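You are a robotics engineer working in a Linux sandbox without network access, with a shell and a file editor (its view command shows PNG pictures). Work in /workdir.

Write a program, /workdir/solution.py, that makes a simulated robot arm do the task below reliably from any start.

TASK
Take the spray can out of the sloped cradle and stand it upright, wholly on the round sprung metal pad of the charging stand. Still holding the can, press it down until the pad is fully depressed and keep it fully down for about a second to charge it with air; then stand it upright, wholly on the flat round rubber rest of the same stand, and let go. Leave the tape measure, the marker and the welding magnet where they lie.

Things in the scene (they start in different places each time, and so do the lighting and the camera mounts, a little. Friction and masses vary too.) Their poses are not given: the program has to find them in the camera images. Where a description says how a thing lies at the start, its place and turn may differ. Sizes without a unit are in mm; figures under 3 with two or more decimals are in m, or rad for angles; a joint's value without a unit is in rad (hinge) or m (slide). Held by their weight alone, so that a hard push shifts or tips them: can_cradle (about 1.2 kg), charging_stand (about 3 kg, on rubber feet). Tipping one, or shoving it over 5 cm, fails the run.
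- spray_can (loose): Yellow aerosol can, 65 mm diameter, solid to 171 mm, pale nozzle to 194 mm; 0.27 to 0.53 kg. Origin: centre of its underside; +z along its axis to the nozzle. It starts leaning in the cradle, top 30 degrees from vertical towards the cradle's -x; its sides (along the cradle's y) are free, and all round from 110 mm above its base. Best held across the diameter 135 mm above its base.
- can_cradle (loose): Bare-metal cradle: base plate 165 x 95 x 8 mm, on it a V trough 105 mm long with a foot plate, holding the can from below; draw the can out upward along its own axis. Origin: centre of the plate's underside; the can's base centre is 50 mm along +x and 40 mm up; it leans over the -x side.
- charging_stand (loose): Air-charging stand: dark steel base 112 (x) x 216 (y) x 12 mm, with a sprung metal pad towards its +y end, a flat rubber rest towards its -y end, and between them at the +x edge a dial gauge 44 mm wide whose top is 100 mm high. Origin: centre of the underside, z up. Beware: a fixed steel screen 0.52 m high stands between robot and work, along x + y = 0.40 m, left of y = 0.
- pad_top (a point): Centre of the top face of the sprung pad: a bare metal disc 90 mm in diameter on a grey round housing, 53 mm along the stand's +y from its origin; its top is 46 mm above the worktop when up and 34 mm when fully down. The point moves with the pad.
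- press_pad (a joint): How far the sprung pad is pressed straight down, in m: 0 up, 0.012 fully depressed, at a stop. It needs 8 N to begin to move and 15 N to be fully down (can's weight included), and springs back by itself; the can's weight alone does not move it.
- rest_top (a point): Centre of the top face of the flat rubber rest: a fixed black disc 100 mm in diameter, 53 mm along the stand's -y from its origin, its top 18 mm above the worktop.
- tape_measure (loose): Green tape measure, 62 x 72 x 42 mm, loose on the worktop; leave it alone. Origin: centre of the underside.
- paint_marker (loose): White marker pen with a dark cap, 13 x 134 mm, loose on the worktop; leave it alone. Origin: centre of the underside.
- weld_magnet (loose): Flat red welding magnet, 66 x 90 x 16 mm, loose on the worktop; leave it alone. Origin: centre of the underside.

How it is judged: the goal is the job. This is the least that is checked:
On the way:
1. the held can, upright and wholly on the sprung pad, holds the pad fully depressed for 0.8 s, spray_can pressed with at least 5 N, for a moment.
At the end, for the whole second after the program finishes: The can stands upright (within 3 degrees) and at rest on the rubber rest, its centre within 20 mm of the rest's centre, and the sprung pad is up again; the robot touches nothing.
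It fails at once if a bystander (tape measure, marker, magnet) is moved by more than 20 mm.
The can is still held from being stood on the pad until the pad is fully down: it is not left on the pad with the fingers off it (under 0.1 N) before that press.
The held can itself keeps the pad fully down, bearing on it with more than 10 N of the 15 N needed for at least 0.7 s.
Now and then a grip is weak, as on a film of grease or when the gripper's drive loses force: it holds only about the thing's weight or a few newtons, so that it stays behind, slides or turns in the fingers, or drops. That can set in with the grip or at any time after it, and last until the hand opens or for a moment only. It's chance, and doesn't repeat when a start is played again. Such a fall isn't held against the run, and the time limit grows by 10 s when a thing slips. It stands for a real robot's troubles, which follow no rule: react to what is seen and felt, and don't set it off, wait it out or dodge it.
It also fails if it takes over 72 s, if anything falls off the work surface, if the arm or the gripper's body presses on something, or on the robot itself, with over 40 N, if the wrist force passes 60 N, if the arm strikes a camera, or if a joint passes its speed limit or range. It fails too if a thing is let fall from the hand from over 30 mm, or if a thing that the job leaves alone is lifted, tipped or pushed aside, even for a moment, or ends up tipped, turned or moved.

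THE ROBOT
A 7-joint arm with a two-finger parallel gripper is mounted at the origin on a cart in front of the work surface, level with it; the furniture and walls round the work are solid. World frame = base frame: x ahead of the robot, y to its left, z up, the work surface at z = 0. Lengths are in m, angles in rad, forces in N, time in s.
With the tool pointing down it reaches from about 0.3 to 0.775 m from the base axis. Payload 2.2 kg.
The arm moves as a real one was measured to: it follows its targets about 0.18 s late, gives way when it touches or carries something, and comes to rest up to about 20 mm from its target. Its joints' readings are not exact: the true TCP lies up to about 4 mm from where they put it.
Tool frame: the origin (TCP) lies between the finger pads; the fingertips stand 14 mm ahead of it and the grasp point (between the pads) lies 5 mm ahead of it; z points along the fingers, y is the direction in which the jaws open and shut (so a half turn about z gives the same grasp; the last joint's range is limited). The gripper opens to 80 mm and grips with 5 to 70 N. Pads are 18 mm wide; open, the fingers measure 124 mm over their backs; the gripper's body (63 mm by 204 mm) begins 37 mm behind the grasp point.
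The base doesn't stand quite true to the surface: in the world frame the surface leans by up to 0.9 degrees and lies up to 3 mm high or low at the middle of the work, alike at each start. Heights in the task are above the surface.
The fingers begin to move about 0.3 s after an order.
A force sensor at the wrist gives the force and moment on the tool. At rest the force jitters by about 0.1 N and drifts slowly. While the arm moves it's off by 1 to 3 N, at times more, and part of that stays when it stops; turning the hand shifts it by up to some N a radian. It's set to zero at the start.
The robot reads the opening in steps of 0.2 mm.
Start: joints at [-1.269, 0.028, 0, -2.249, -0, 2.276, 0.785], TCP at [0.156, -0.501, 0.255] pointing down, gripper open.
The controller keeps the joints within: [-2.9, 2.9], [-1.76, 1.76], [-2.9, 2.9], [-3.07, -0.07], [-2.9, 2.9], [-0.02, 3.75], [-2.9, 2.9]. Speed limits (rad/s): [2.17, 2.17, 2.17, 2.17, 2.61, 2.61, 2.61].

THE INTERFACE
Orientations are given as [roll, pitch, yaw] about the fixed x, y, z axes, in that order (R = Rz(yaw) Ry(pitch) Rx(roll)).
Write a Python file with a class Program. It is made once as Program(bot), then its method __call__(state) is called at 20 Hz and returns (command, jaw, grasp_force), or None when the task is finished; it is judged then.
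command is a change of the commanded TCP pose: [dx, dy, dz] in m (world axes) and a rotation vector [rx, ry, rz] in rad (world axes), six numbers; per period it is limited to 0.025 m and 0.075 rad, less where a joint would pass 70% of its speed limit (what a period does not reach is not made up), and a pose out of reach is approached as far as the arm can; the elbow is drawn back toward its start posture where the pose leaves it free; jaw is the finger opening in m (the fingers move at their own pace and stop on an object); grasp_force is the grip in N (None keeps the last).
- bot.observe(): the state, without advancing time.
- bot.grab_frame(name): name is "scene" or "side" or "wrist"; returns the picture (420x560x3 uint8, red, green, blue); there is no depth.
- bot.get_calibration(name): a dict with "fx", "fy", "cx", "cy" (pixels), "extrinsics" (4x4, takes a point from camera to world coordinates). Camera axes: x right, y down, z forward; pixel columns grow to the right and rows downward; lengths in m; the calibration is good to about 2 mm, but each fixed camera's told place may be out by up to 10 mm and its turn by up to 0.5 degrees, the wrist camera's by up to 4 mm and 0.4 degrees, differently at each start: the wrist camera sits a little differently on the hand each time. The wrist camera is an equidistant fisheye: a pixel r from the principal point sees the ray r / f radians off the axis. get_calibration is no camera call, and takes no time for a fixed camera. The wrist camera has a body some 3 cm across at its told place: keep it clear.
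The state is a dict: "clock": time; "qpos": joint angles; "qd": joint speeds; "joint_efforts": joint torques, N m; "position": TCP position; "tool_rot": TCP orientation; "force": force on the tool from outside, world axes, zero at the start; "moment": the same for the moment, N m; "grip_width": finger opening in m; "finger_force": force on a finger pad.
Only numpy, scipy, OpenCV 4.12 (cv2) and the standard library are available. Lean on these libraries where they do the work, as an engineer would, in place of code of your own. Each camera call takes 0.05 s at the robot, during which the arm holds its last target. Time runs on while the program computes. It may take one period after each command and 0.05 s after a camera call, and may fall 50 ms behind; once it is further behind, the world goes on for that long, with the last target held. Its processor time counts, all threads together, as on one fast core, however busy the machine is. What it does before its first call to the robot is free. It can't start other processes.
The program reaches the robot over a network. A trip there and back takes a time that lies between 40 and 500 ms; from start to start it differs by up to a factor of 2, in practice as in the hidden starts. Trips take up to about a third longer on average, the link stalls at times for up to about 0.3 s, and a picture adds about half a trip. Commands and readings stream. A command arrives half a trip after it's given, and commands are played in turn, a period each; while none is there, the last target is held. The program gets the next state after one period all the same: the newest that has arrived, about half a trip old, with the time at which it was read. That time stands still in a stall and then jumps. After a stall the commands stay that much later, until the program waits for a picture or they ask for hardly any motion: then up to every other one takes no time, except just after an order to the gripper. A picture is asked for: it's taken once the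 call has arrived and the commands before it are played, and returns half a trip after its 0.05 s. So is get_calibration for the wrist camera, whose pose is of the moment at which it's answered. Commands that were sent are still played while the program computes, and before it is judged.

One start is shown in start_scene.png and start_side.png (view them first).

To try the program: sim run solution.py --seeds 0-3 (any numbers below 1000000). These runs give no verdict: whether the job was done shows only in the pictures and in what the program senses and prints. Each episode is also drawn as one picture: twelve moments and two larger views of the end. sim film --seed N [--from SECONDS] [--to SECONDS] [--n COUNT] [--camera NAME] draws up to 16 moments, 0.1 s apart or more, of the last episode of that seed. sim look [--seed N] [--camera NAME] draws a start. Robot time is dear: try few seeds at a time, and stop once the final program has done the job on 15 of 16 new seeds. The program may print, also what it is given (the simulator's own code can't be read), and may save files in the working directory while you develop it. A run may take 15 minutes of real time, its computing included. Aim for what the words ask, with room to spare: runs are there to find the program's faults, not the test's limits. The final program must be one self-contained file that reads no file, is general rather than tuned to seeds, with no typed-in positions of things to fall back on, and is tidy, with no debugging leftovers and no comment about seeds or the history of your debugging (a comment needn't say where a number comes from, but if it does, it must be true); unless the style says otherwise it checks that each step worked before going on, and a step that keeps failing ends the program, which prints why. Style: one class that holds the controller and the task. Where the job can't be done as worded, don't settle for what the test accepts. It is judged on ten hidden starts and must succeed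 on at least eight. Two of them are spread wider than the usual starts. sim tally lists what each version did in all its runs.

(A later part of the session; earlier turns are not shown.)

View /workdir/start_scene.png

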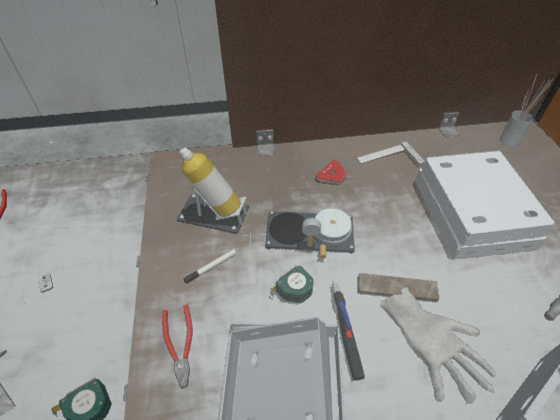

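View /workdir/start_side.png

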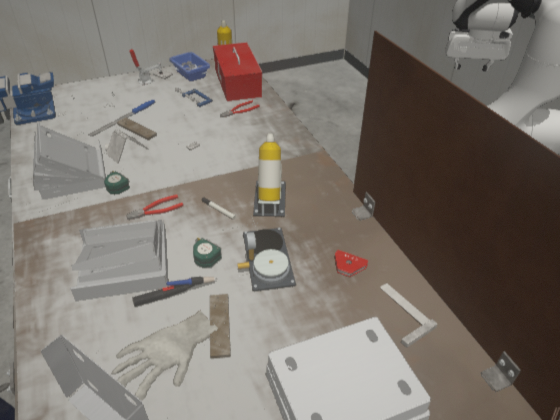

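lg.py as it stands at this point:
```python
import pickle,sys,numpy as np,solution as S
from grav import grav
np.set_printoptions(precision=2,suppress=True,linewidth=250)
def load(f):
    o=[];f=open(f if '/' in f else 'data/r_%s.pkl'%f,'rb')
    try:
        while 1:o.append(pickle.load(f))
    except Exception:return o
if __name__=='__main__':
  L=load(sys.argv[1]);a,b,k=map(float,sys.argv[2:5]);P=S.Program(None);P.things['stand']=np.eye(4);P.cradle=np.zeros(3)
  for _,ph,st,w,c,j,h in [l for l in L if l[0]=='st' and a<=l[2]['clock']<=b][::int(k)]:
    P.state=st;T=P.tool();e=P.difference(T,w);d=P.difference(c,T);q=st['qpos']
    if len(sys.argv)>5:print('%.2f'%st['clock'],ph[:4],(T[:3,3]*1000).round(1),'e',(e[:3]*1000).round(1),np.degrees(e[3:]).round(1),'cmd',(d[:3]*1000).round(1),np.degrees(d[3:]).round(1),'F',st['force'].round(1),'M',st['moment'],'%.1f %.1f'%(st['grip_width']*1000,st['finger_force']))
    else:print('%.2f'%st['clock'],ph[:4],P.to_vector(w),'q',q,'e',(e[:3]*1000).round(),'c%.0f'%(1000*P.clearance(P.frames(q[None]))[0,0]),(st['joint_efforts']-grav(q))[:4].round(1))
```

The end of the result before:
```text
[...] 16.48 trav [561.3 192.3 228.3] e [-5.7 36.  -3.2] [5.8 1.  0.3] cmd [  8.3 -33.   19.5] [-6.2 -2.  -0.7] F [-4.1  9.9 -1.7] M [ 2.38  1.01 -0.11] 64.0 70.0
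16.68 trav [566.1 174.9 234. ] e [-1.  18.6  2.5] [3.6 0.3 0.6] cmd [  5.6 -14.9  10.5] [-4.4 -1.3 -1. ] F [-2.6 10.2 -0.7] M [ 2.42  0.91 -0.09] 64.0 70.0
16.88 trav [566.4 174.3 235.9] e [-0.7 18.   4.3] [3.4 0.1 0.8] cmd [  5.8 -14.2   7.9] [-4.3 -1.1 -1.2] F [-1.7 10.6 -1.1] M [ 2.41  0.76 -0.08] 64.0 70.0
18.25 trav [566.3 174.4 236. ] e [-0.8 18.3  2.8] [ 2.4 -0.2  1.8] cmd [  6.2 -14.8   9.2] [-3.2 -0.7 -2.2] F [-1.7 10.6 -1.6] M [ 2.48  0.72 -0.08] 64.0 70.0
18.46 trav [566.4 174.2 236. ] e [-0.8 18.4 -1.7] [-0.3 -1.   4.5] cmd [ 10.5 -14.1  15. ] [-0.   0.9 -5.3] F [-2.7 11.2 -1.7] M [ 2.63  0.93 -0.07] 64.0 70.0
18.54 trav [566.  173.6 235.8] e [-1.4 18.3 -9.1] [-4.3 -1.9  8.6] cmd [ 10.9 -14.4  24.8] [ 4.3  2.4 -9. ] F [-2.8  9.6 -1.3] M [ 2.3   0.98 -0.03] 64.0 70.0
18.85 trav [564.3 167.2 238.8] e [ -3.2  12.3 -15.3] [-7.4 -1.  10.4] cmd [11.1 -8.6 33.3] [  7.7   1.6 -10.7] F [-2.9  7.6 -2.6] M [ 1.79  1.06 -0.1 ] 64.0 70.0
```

```bash
cd /workdir; export OMP_NUM_THREADS=1 OPENBLAS_NUM_THREADS=1; cat > palm.py <<'E'
from lg import *
import glob,os
for f in sorted(glob.glob('data/r_*.pkl'),key=os.path.getmtime)[-int(sys.argv[1]):]:
    A=load(f);L=[l for l in A if l[0]=='st'];P=S.Program(None)
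    V=[l for l in A if l[0]=='views'];P.fixes=V[-1][4]
    for i in range(1,len(L)):
        if L[i][5]==0 and L[i-1][5]>0:
            k=i
            while L[k][1]!='slide':k-=1
            while L[k][1]=='slide':k-=1
            j=i
            while j<len(L)-1 and L[j][2]['grip_width']>.079:j+=1
            P.state=L[j-1][2];T=P.tool();dF=T[:3,:3].T@(L[j-1][2]['force']-L[k+14][2]['force']);e=T[:3,:3].T@(L[j-1][3]-T)[:3,3]
            H=[l[6] for l in L[i:] if l[6] is not None];hs=[H[0]] if H else []
            for h in H:
                if not np.allclose(h,hs[-1]):hs.append(h)
            def reach(h):
                return -P.apply(h,P.ring(.171*S.UP,.0325,36))[:,2].min()*1000
            if hs:
                g=np.linalg.inv(hs[0]);print(f[7:17],'ang %4.0f h %.3f'%(np.degrees(P.to_vector(g)[5]),P.apply(g,.007*S.UP)[2]),'dF',dF.round(1),'short',(e*1000).round(1),'corner behind TCP',[round(reach(h),1) for h in hs[:3]])
E
python3 palm.py 19; python3 lg.py 1022635283 10.5 13.6 4 f
```

```text
34362759.p ang   40 h 0.143 dF [-0.1 -0.7 -0.5] short [ 1.2 -0.6 -0. ] corner behind TCP [np.float64(35.3), np.float64(35.0), np.float64(32.5)]
34375888.p ang   50 h 0.143 dF [ 0.9 -0.2  0.6] short [0.9 1.1 1.2] corner behind TCP [np.float64(35.8), np.float64(34.2), np.float64(27.9)]
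34375888.p ang  -86 h 0.135 dF [0.2 0.  0. ] short [ 1.5  0.8 -1.1] corner behind TCP [np.float64(27.9), np.float64(29.3)]
34361084.p ang   40 h 0.143 dF [-0.8  0.  -0.3] short [ 0.6 -0.8 -0.1] corner behind TCP [np.float64(35.3), np.float64(36.0), np.float64(36.5)]
768490532. ang   58 h 0.143 dF [-1.  -0.5  0.6] short [2.  0.7 0. ] corner behind TCP [np.float64(35.4), np.float64(28.3), np.float64(34.0)]
768490532. ang   74 h 0.135 dF [ 0.4 -0.2 -0.1] short [ 0.3 -1.  -0.2] corner behind TCP [np.float64(34.0), np.float64(35.4), np.float64(34.7)]
822642177. ang  -22 h 0.143 dF [ 1.2 -0.1  0.2] short [-1.2  1.3  0.6] corner behind TCP [np.float64(31.1), np.float64(28.5), np.float64(29.2)]
822720273. ang   40 h 0.143 dF [-0.6  0.1  0.4] short [ 0.9 -0.8 -0.1] corner behind TCP [np.float64(35.3), np.float64(33.6), np.float64(32.8)]
822644513. ang   66 h 0.143 dF [-0.3  0.3  0.5] short [0.4 0.4 0. ] corner behind TCP [np.float64(34.0), np.float64(34.3), np.float64(33.8)]
822640667. ang   40 h 0.143 dF [-0.2 -0.   0.7] short [0.1 0.  0.3] corner behind TCP [np.float64(35.3), np.float64(32.0), np.float64(27.3)]
822640667. ang  -86 h 0.143 dF [-0.2  0.   0.5] short [ 0.1  0.3 -0.7] corner behind TCP [np.float64(27.3), np.float64(27.1)]
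860627831. ang   62 h 0.135 dF [-0.3  0.3 -2. ] short [-0.1 -1.6  1.1] corner behind TCP [np.float64(38.6), np.float64(33.9), np.float64(34.1)]
866457448. ang  -30 h 0.143 dF [ 0.1 -0.1  0.2] short [ 0.1  0.5 -0.7] corner behind TCP [np.float64(33.5), np.float64(32.5), np.float64(32.8)]
1022638061 ang   40 h 0.146 dF [-0.6 -0.1  0.5] short [ 0.9 -0.6 -0.3] corner behind TCP [np.float64(33.0), np.float64(32.8), np.float64(33.4)]
1022654291 ang   50 h 0.146 dF [ 0.1  0.2 -0.3] short [2.4 0.4 0.1] corner behind TCP [np.float64(33.9), np.float64(33.3), np.float64(25.7)]
1022654291 ang   74 h 0.135 dF [-0.   0.2  0.7] short [-0.4 -1.5 -0.4] corner behind TCP [np.float64(34.1), np.float64(35.3), np.float64(35.4)]
1022638903 ang  -22 h 0.146 dF [ 0.2 -0.1 -0.2] short [ 0.   1.3 -0.7] corner behind TCP [np.float64(28.4), np.float64(27.2), np.float64(27.1)]
1022638903 ang  -22 h 0.146 dF [ 0.4  0.8 -0.3] short [0.5 0.9 0.7] corner behind TCP [np.float64(28.4), np.float64(27.2), np.float64(27.1)]
1022638903 ang  -22 h 0.146 dF [-0.1  0.   0.1] short [ 0.2  1.6 -0.7] corner behind TCP [np.float64(28.4), np.float64(27.2), np.float64(27.1)]
1065052588 ang  -40 h 0.146 dF [-0.1 -0.2 -0.6] short [0.  1.2 0.5] corner behind TCP [np.float64(33.0), np.float64(31.5), np.float64(29.8)]
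1065052588 ang  -22 h 0.146 dF [0.4 0.1 0.9] short [ 0.1 -0.2  0.2] corner behind TCP [np.float64(28.3), np.float64(28.1), np.float64(27.4)]
1064967967 ang   62 h 0.135 dF [ 0.9 -1.1 -3.4] short [-3.  -0.4  1.7] corner behind TCP [np.float64(38.6), np.float64(36.4), np.float64(37.4)]
1084608750 ang   62 h 0.135 dF [ 1.1 -1.5 -4.1] short [-0.3 -1.   3. ] corner behind TCP [np.float64(38.6), np.float64(35.3), np.float64(32.9)]
1081383983 ang  -40 h 0.146 dF [-0.4  0.4 -0.7] short [-1.2  0.3 -0.2] corner behind TCP [np.float64(33.0), np.float64(31.9), np.float64(31.9)]
1081383983 ang  -22 h 0.146 dF [ 0.2 -0.  -0.2] short [ 0.7 -1.   0.2] corner behind TCP [np.float64(28.3), np.float64(27.4), np.float64(26.6)]
10.53 slid [476.3 384.5 242.7] e [-4.9 -1.3  0.2] [1.1 0.1 0.1] cmd [9.6 3.  5. ] [-1.8  0.1 -0.3] F [ 3.  -1.   0.2] M [ 0.46  0.24 -0.  ] 79.9 0.0
10.73 slid [476.8 384.  242.7] e [-4.8 -1.2 11. ] [1.1 0.1 0.1] cmd [10.   3.4 -5.8] [-2.1 -0.2 -0.6] F [ 3.1 -1.   0.5] M [0.45 0.24 0.  ] 79.9 0.0
10.93 slid [477.2 382.6 239. ] e [-4.9 -1.9 22.5] [ 0.6  0.2 -0. ] cmd [ 11.4   5.3 -18.4] [-1.3 -0.7 -0.7] F [ 3.1 -1.   0.7] M [ 0.45  0.22 -0.01] 79.9 0.0
11.13 slid [479.  383.2 226.2] e [-3.7 -0.5 25. ] [0.4 0.3 0.1] cmd [  8.3   2.3 -21.7] [-1.  -1.  -0.8] F [ 3.9 -1.1  1.3] M [ 0.47  0.24 -0.01] 79.9 0.0
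11.32 slid [481.8 383.8 210.1] e [-1.4  0.9 24.2] [0.5 0.3 0.3] cmd [  5.1   0.1 -21.3] [-1.1 -1.1 -1. ] F [ 3.2 -1.3  0.6] M [0.49 0.23 0.  ] 79.9 0.0
11.53 slid [482.  382.3 193.5] e [-1.8  0.2 21.7] [0.5 0.3 0.4] cmd [  5.5   0.7 -18.8] [-1.2 -1.1 -1.1] F [ 3.2 -1.2  0.4] M [ 0.47  0.26 -0.01] 79.9 0.0
11.73 slid [481.7 381.  178.4] e [-2.3 -0.8 12.5] [0.4 0.3 0.3] cmd [ 8.9  4.6 -9. ] [-1.  -0.7 -1.4] F [ 3.3 -1.4  0.5] M [ 0.49  0.25 -0.01] 79.9 0.0
11.93 sett [483.2 380.2 174.3] e [-0.8 -1.5  8.4] [0.3 0.  0.2] cmd [ 7.8  6.  -4.8] [-0.6 -0.2 -1.5] F [ 2.8 -1.3  3.5] M [ 0.29  0.21 -0.03] 79.9 0.0
12.12 sett [483.6 380.  174.3] e [-0.4 -1.8  8.3] [ 0.2 -0.1  0. ] cmd [ 7.8  6.4 -5.4] [-0.7  0.2 -1.1] F [ 3.1 -1.1  3.6] M [ 0.29  0.21 -0.02] 79.9 0.0
12.33 sett [483.5 380.  174.2] e [-0.5 -1.8  8.3] [ 0.3 -0.1 -0.2] cmd [ 8.3  6.5 -6.8] [-0.8  0.6 -0.2] F [ 3.2 -1.4  4.1] M [ 0.25  0.18 -0.02] 79.9 0.0
12.53 sett [483.5 380.  174.2] e [-0.5 -1.8  8.2] [ 0.2 -0.2 -0.3] cmd [ 8.5  6.8 -8.3] [-0.9  0.9  0.2] F [ 3.4 -1.4  4.9] M [0.22 0.13 0.01] 79.9 0.0
12.73 sett [483.6 380.  174.1] e [-0.4 -1.8  8.2] [ 0.2 -0.2 -0.4] cmd [ 8.4  7.3 -9.8] [-1.   1.1  0.5] F [ 3.  -1.9  6.1] M [ 0.05  0.17 -0.04] 79.9 0.0
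12.93 sett [483.6 380.  174.1] e [-0.4 -1.8  8.2] [ 0.1 -0.2 -0.4] cmd [  8.4   7.8 -11.4] [-1.1  1.2  0.6] F [ 2.6 -2.6  7.2] M [-0.09  0.22 -0.08] 79.9 0.0
13.13 sett [483.6 380.  174.1] e [-0.4 -1.8  8.1] [ 0.1 -0.1 -0.3] cmd [  8.4   8.1 -12.2] [-1.1  1.2  0.5] F [ 2.1 -2.8  8. ] M [-0.23  0.26 -0.11] 79.9 0.0
13.33 slid [483.6 380.  174.1] e [-0.2 -2.3 -1.6] [ 0.1 -0.1 -0.2] cmd [ 7.5  8.4 -2. ] [-1.4  1.4  0.4] F [ 2.  -3.   8.2] M [-0.25  0.26 -0.12] 79.9 0.0
13.53 slid [483.6 380.  174.2] e [  0.3  -3.3 -21.5] [ 0.1 -0.1 -0.2] cmd [ 4.7  8.  22.5] [-1.4  1.4  0.4] F [ 2.3 -3.1  6.7] M [-0.2   0.27 -0.11] 79.9 0.0
```

```bash
cd /workdir; export OMP_NUM_THREADS=1 OPENBLAS_NUM_THREADS=1; cat > bb.py <<'E'
from lg import *
import glob,os,itertools
for f in sorted(glob.glob('data/r_*.pkl'),key=os.path.getmtime)[-int(sys.argv[1]):]:
    A=load(f);L=[l for l in A if l[0]=='st'];P=S.Program(None)
    V=[l for l in A if l[0]=='views'];P.fixes=V[-1][4];o=[]
    for ph,g in itertools.groupby(L,key=lambda l:l[1]):
        if ph!='bear':continue
        g=list(g);m=[]
        for l in g:
            P.state=l[2];m.append((P.tool()-l[3])[2,3]*1000-max(l[2]['force'][2]-g[0][2]['force'][2],0))
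        o.append('%.1fs:%.1f'%(g[0][2]['clock'],max(m)))
    print(f[7:17],*o)
E
python3 bb.py 19; python3 lg.py 1065052588 25 31.5 4 f; cat dry.py
```

```text
34422023.p
34362759.p 26.4s:8.7 35.4s:6.6
34375888.p 16.7s:11.9 38.1s:6.4
34361084.p 28.5s:12.4 38.5s:7.5
768490532. 23.2s:6.6 36.6s:12.7 46.4s:7.7
822642177. 20.5s:9.2 29.4s:8.2
822720273. 25.2s:8.1 33.6s:7.0
822644513. 29.9s:8.5 38.6s:8.0
822640667. 19.3s:13.3 38.9s:6.4
860627831. 29.1s:8.5 37.2s:8.6
866457448. 22.5s:8.6 33.9s:11.3
1022635283
1022638061 16.1s:14.7 26.3s:9.5 36.1s:8.5
1022654291 12.5s:15.2 27.4s:6.9 45.5s:8.0
1022638903 13.4s:17.4 22.6s:17.2 31.5s:15.6 40.9s:9.1 51.0s:8.1
1065052588 14.6s:14.8 26.2s:4.9 43.4s:6.6
1064967967 13.8s:14.3 28.0s:6.1 37.8s:13.5
1084608750 13.4s:16.6 28.7s:16.8 39.4s:9.2
1081383983 14.7s:15.4 26.3s:8.6 43.6s:6.7
25.20 slid [502.2 446.  223.3] e [-6.1 -3.  -7.6] [-2.9  2.1  0.7] cmd [ 3.6  3.5 16. ] [ 2.2 -2.2  0.6] F [ 0.6  0.  -4.2] M [ 0.69  1.33 -0.02] 64.2 70.0
25.40 slid [502.4 445.9 223.5] e [-5.6 -3.3 -1.3] [-2.5  1.9  0.8] cmd [4.8 5.1 8.3] [ 1.9 -2.1  0.4] F [ 0.5 -0.1 -4.5] M [ 0.7   1.35 -0.02] 64.2 70.0
25.60 slid [502.6 445.5 223.4] e [-5.1 -3.9  4.2] [-2.3  1.5  0.8] cmd [7.7 8.8 0.8] [ 1.7 -1.9  0.1] F [ 0.4 -0.  -4.2] M [ 0.68  1.33 -0.01] 64.2 70.0
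25.80 sett [502.1 445.2 218. ] e [-5.5 -4.3 -0.9] [-2.6  1.4  0.7] cmd [ 9.3 10.6  5.8] [ 2.3 -1.5 -0.2] F [ 0.3  0.2 -3.8] M [0.71 1.32 0.01] 64.2 70.0
26.00 sett [501.4 444.9 210.4] e [-6.3 -4.6 -8.5] [-2.7  1.7  0.5] cmd [ 8.3  9.5 16.9] [ 2.7 -1.8 -0. ] F [ 0.4  0.  -4.7] M [ 0.74  1.36 -0.01] 64.2 70.0
26.20 sett [501.3 445.  209.9] e [-6.4 -4.4 -8.9] [-2.3  1.9 -0. ] cmd [ 9.   9.6 19.7] [ 2.6 -2.9  0.7] F [ 0.9  0.  -4. ] M [ 0.73  1.34 -0.01] 64.2 70.0
26.40 bear [502.5 446.2 211.5] e [-5.2 -3.3 -3.3] [-2.1  1.5  0.2] cmd [ 8.1  8.5 13. ] [ 2.6 -2.7  0.5] F [ 0.9 -0.  -4.1] M [ 0.7   1.34 -0.02] 64.2 70.0
26.60 bear [503.5 447.3 213.1] e [-4.2 -2.1  2.2] [-1.8  1.1  0.3] cmd [8.8 8.5 4.6] [ 2.4 -2.5  0.3] F [ 1.1  0.2 -4. ] M [ 0.71  1.36 -0.01] 64.2 70.0
26.80 bear [504.4 447.9 211.2] e [-3.3 -1.6  4.3] [-1.6  0.8  0.2] cmd [8.7 8.3 1.8] [ 2.4 -2.2  0.2] F [ 0.4 -0.3 -4. ] M [ 0.68  1.34 -0.01] 64.2 70.0
26.99 bear [505.2 447.9 205.2] e [-2.5 -1.5  2.3] [-1.4  0.6  0.1] cmd [8.2 8.5 2.6] [ 2.6 -1.9  0. ] F [-0.6 -0.9  1.2] M [ 0.26  0.82 -0.11] 64.2 70.0
27.20 bear [506.7 448.2 205.4] e [-1.  -1.3  6.5] [-1.1  0.3  0. ] cmd [ 6.5  8.2 -3.9] [ 2.5 -1.3 -0.1] F [ 0.2 -0.8 -0.2] M [ 0.43  1.   -0.07] 64.2 70.0
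27.40 bear [507.7 448.3 205. ] e [-0.  -1.1 10.2] [-0.8  0.2 -0.1] cmd [  5.2   7.8 -10.6] [ 2.2 -1.2  0.1] F [ 0.3 -0.8  2.3] M [ 0.2   0.7  -0.16] 64.2 70.0
27.60 bear [508.4 448.6 203.1] e [ 0.7 -0.8 12.2] [-0.5  0.  -0.2] cmd [  4.1   7.2 -15.4] [ 1.9 -1.1  0.3] F [ 0.3 -0.7  3.8] M [ 0.12  0.58 -0.18] 64.2 70.0
27.80 bear [508.7 449.  199.1] e [ 1.  -0.4 12.3] [-0.5 -0.1 -0.2] cmd [  3.1   6.6 -18.2] [ 2.  -0.6  0.1] F [-1.2 -1.   5.9] M [-0.02  0.37 -0.19] 64.2 70.0
28.00 bear [509.  449.3 196.3] e [ 1.3 -0.1 13.4] [-0.4 -0.3 -0.2] cmd [  2.1   5.9 -21.8] [ 1.9 -0.2  0.1] F [-0.8 -1.4  7.5] M [-0.13  0.19 -0.23] 64.2 70.0
28.20 bear [509.3 449.3 193.3] e [ 1.6 -0.1 14.5] [-0.3 -0.2 -0.3] cmd [  1.2   5.6 -25.1] [ 1.8 -0.2  0.2] F [-0.9 -1.2  9.1] M [-0.26  0.02 -0.28] 64.2 70.0
28.40 bear [509.7 449.6 192.3] e [ 2.   0.1 17.4] [-0.2 -0.3 -0.3] cmd [ -0.    4.8 -31. ] [ 1.5 -0.   0.2] F [-1.6 -1.9 12.6] M [-0.46 -0.31 -0.33] 64.2 70.0
28.60 bear [510.2 450.  192. ] e [ 2.5  0.6 19.8] [-0.2 -0.6 -0.2] cmd [ -1.7   3.8 -37.5] [1.5 0.6 0. ] F [-1.6 -2.1 15.8] M [-0.67 -0.62 -0.38] 64.2 70.0
28.80 bear [510.6 450.2 191.8] e [ 2.9  0.8 20.2] [-0.1 -0.7 -0.2] cmd [ -3.    3.1 -39.9] [ 1.4  1.  -0. ] F [-1.9 -2.8 18.9] M [-0.88 -0.95 -0.45] 64.2 70.0
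29.00 bear [510.7 450.2 191.7] e [ 3.   0.8 19.5] [-0.  -0.7 -0.3] cmd [ -3.7   2.7 -39.6] [1.3 1.2 0.1] F [-1.9 -2.8 20. ] M [-0.99 -1.1  -0.45] 64.2 70.0
29.20 bear [510.7 450.3 191.7] e [ 3.   0.8 18.7] [ 0.1 -0.7 -0.5] cmd [ -4.4   2.4 -38.9] [1.1 1.3 0.3] F [-1.4 -2.9 20.1] M [-0.99 -1.17 -0.41] 64.2 70.0
29.40 bear [510.6 450.3 191.7] e [ 2.9  0.8 18. ] [ 0.2 -0.7 -0.6] cmd [ -4.9   2.1 -38.3] [1.  1.4 0.5] F [-1.1 -2.6 19.8] M [-0.99 -1.18 -0.37] 64.2 70.0
29.60 bear [510.6 450.2 191.7] e [ 2.9  0.8 17.6] [ 0.2 -0.7 -0.7] cmd [ -5.5   1.8 -37.8] [0.8 1.5 0.8] F [-0.8 -2.5 19.7] M [-0.99 -1.2  -0.32] 64.2 70.0
29.80 slid [510.5 450.2 191.7] e [ 2.8  0.8 -1.5] [ 0.3 -0.7 -0.8] cmd [ -7.   -0.1 -13.2] [0.4 2.2 1.8] F [-0.4 -2.3 19.3] M [-0.99 -1.23 -0.27] 64.2 70.0
30.00 slid [510.2 450.2 192.1] e [ 2.5  0.8 -4.9] [ 0.4 -0.4 -0.9] cmd [-7.4 -0.7 -4.4] [-0.1  2.   1.9] F [ 2.6 -0.1 10. ] M [ 0.19 -0.95  0.07] 64.2 70.0
30.20 slid [510.2 450.4 193.9] e [ 2.5  1.  -6.9] [ 0.5  0.1 -0.7] cmd [-7.2 -0.9  2.2] [-0.4  1.2  1.9] F [ 2.3 -0.7  8.2] M [ 0.11 -0.73 -0.05] 64.2 70.0
30.40 slid [510.7 450.7 198. ] e [ 3.   1.2 -5.8] [ 0.4  0.2 -0.2] cmd [-7.5 -1.1  5.4] [-0.5  0.5  1.6] F [ 1.2 -0.9  6.3] M [ 0.03 -0.3  -0.1 ] 64.2 70.0
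30.60 wait [510.5 450.9 201.6] e [ 2.8  1.5 -2.4] [0.3 0.1 0.1] cmd [-7.4 -0.7  5.4] [0.3 0.1 0.5] F [ 2.2 -0.9  4.1] M [ 0.21 -0.12 -0.05] 64.2 70.0
30.80 wait [509.3 451.4 204.1] e [1.6 1.9 0.1] [0.3 0.  0.1] cmd [-6.3 -1.   3.4] [0.6 0.4 0.2] F [ 2.1 -0.7  2.5] M [ 0.28  0.15 -0.06] 64.2 70.0
30.99 wait [507.4 451.3 203.3] e [-0.3  1.8 -0.7] [0.3 0.2 0. ] cmd [-3.9 -0.7  3.8] [0.3 0.1 0.5] F [0.7 0.1 1.1] M [ 0.38  0.85 -0.03] 69.7 0.0
31.20 wait [504.4 450.8 200.2] e [-3.3  1.3 -3.8] [ 0.3  0.6 -0.1] cmd [2.1 2.5 7.1] [-0.  -0.7  0.9] F [ 0.7 -0.1  0.3] M [ 0.4   0.85 -0.02] 79.7 0.0
31.40 slid [504.1 450.9 200.1] e [-1.3  0.5 -9.1] [ 0.2  0.6 -0.1] cmd [ 0.5  2.7 13.9] [-0.3 -0.6  1.2] F [ 0.8 -0.3  0.2] M [ 0.4   0.84 -0.02] 79.9 0.0
import sys,time,numpy as np,solution as S
from solution import *
np.set_printoptions(precision=2,suppress=True,linewidth=220)
VERB=False
class D(S.Program):
    def look(s,*n):s.idle=3*len(n);return [0]*len(n)
    def can_guesses(s):return []
    stand_guesses=can_guesses
    def fit(s,*a,**k):return 1
    def search(s,t,g):
        if g:s.things[t]=s.along(g[0][:3,3],g[0][:3,2])
        return True
    def note(s,n):
        v=s.to_vector(s.tool());s.o.append('%s y%d c%.0f'%(n,np.degrees(v[3]),1000*s.clearance(s.frames(s.q[None]))[0,0]))
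    def bear(s,*a):
        site=PAD if a[0]>15 else REST
        if a[0]==PROOF_FORCE:
            yield from s.pause(1);return True
        s.lat=0;t=s.t;r=yield from S.Program.bear(s,*a);s.note(('pad' if site is PAD else 'rest')+('' if r else ' FAIL')+' %.1fs e%.1f'%(s.t-t,s.lat*1000));return r
    def wait_for_fingers(s):
        yield from s.pause(.8)
        if s.jaw==0:g=np.linalg.inv(s.things['can'])@s.tool();s.note('grasp %.0f e%.1f'%(np.degrees(s.to_vector(g)[5]),1000*np.linalg.norm((s.tool()-s.wanted)[:3,3])))
def run(seed):
    r=np.random.default_rng(seed);P=D(None);P.t=0;P.o=[];left=seed%2;P.idle=0;P.lat=0
    c=(np.array([.515,.39]) if left else np.array([.615,.14]))+r.uniform(-.055,.055,2)
    P.things['stand']=st=P.pose([*c,0],Rotation.from_euler('z',r.uniform(-8,66),degrees=True))
    az=np.radians(r.uniform(-88,-42));a=np.array([.5*np.cos(az),.5*np.sin(az),.866])
    while 1:
        n=(np.array([.64,.12]) if left else np.array([.51,.35]))+r.uniform(-.06,.06,2)
        if np.linalg.norm(n-.095*a[:2]-c)>.21:break
    P.things['can']=P.along([*(n-.19*a[:2]),.04],a);W=r.uniform(2.7,5.2)
    q=HOME.copy();qc=HOME[None].copy();v=np.zeros(7);cmd=P.frames(qc)[0,7];m=np.ones(2);vm=0;f=np.zeros(3);hist=[(q,f)]*2;Q=[qc[0]]*3;anchor=None;cpu=0;M=np.diag([1.2,1.8,1,.9,.1,.1,.08]);dt=.0125
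    while 1:
        P.q=q;F=P.frames(q[None]);m=np.minimum(m,P.clearance(F)[0]) if P.cradle is not None else m
        if P.idle:P.idle-=1
        else:
            t0=time.process_time();o=P(dict(clock=P.t,qpos=hist[-2][0],force=hist[-2][1],finger_force=70*(P.jaw==0),grip_width=max(P.jaw,.065)));cpu+=max(0,time.process_time()-t0-.05)
            if o is None:break
            cmd=P.moved(cmd,o[0])
            for k in(.033,0):qc=qc+P.joint_step(qc,P.frames(qc),cmd[None],k)
        P.t+=.05;Q.append(qc[0])
        J=P.jacobian(F)[0];K=JOINT_SPRINGS+J.T@TOOL_SPRINGS@J*.92;B=np.diag([4,6,5,5,3,2,1])+J.T*np.repeat([37,2],3)@J;A=M/dt+B+K*dt;q0=q
        for _ in range(4):
            f=np.zeros(3)
            if P.hold is not None:
                b=(F[0,7]@P.hold)[:3,3]+J[:3]@(q-q0);N=0
                for site in(PAD,REST):
                    p=P.apply(st,site);d=p[2]-b[2]
                    if np.hypot(*(b-p)[:2])<.04 and d>0:N=min(8000*d,8+583*d)+8000*max(0,d-.012) if site is PAD else 8000*d
                if N==0 or anchor is None:anchor=b[:2].copy()
                t=1500*(anchor-b[:2]);t*=min(1,.2*N/(np.linalg.norm(t)+1e-9));anchor=b[:2]+t/1500;f=np.r_[t,N-W]
            rhs=M@v/dt+K@(Q[-2]-q)+J[:3].T@f-TORQUE_BIAS
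            for it in range(6):
                for j in range(7):
                    x=rhs[j]-A[j]@v+A[j,j]*v[j];v[j]=np.sign(x)*max(abs(x)-FRICTION[j],0)/A[j,j]
            q=q+v*dt
        hist.append((q,f));vm=max(vm,abs(v).max());e=P.difference(F[0,7],P.wanted);P.lat=max(P.lat,np.hypot(*e[:2]))
        if VERB and round(P.t*20)%3==0 and np.linalg.norm(e[:3])<.025:print('%.2f'%P.t,e[:3]*1000,np.degrees(e[3:]),f,P.trim[:3]*1000,F[0,7,2,3].round(4))
    return '%d noz%s pad%s rest%s t%.0f+%.1f v%.1f min%s | %s'%(seed,n,P.apply(st,PAD)[:2],P.apply(st,REST)[:2],P.t,cpu,vm,(m*1000).round(),' | '.join(P.o))
def quiet(seed):
    import io,contextlib,re
    b=io.StringIO()
    with contextlib.redirect_stdout(b):x=run(seed)
    return x+' '+re.sub('(Done|Changing).*','',b.getvalue()).replace('\n',' ')
if __name__=='__main__':
    from multiprocessing import Pool
    if len(sys.argv)==2:VERB=True;print(run(int(sys.argv[1])))
    else:
      for x in Pool(4).imap(quiet,range(int(sys.argv[1]),int(sys.argv[2]))):print(x)
```

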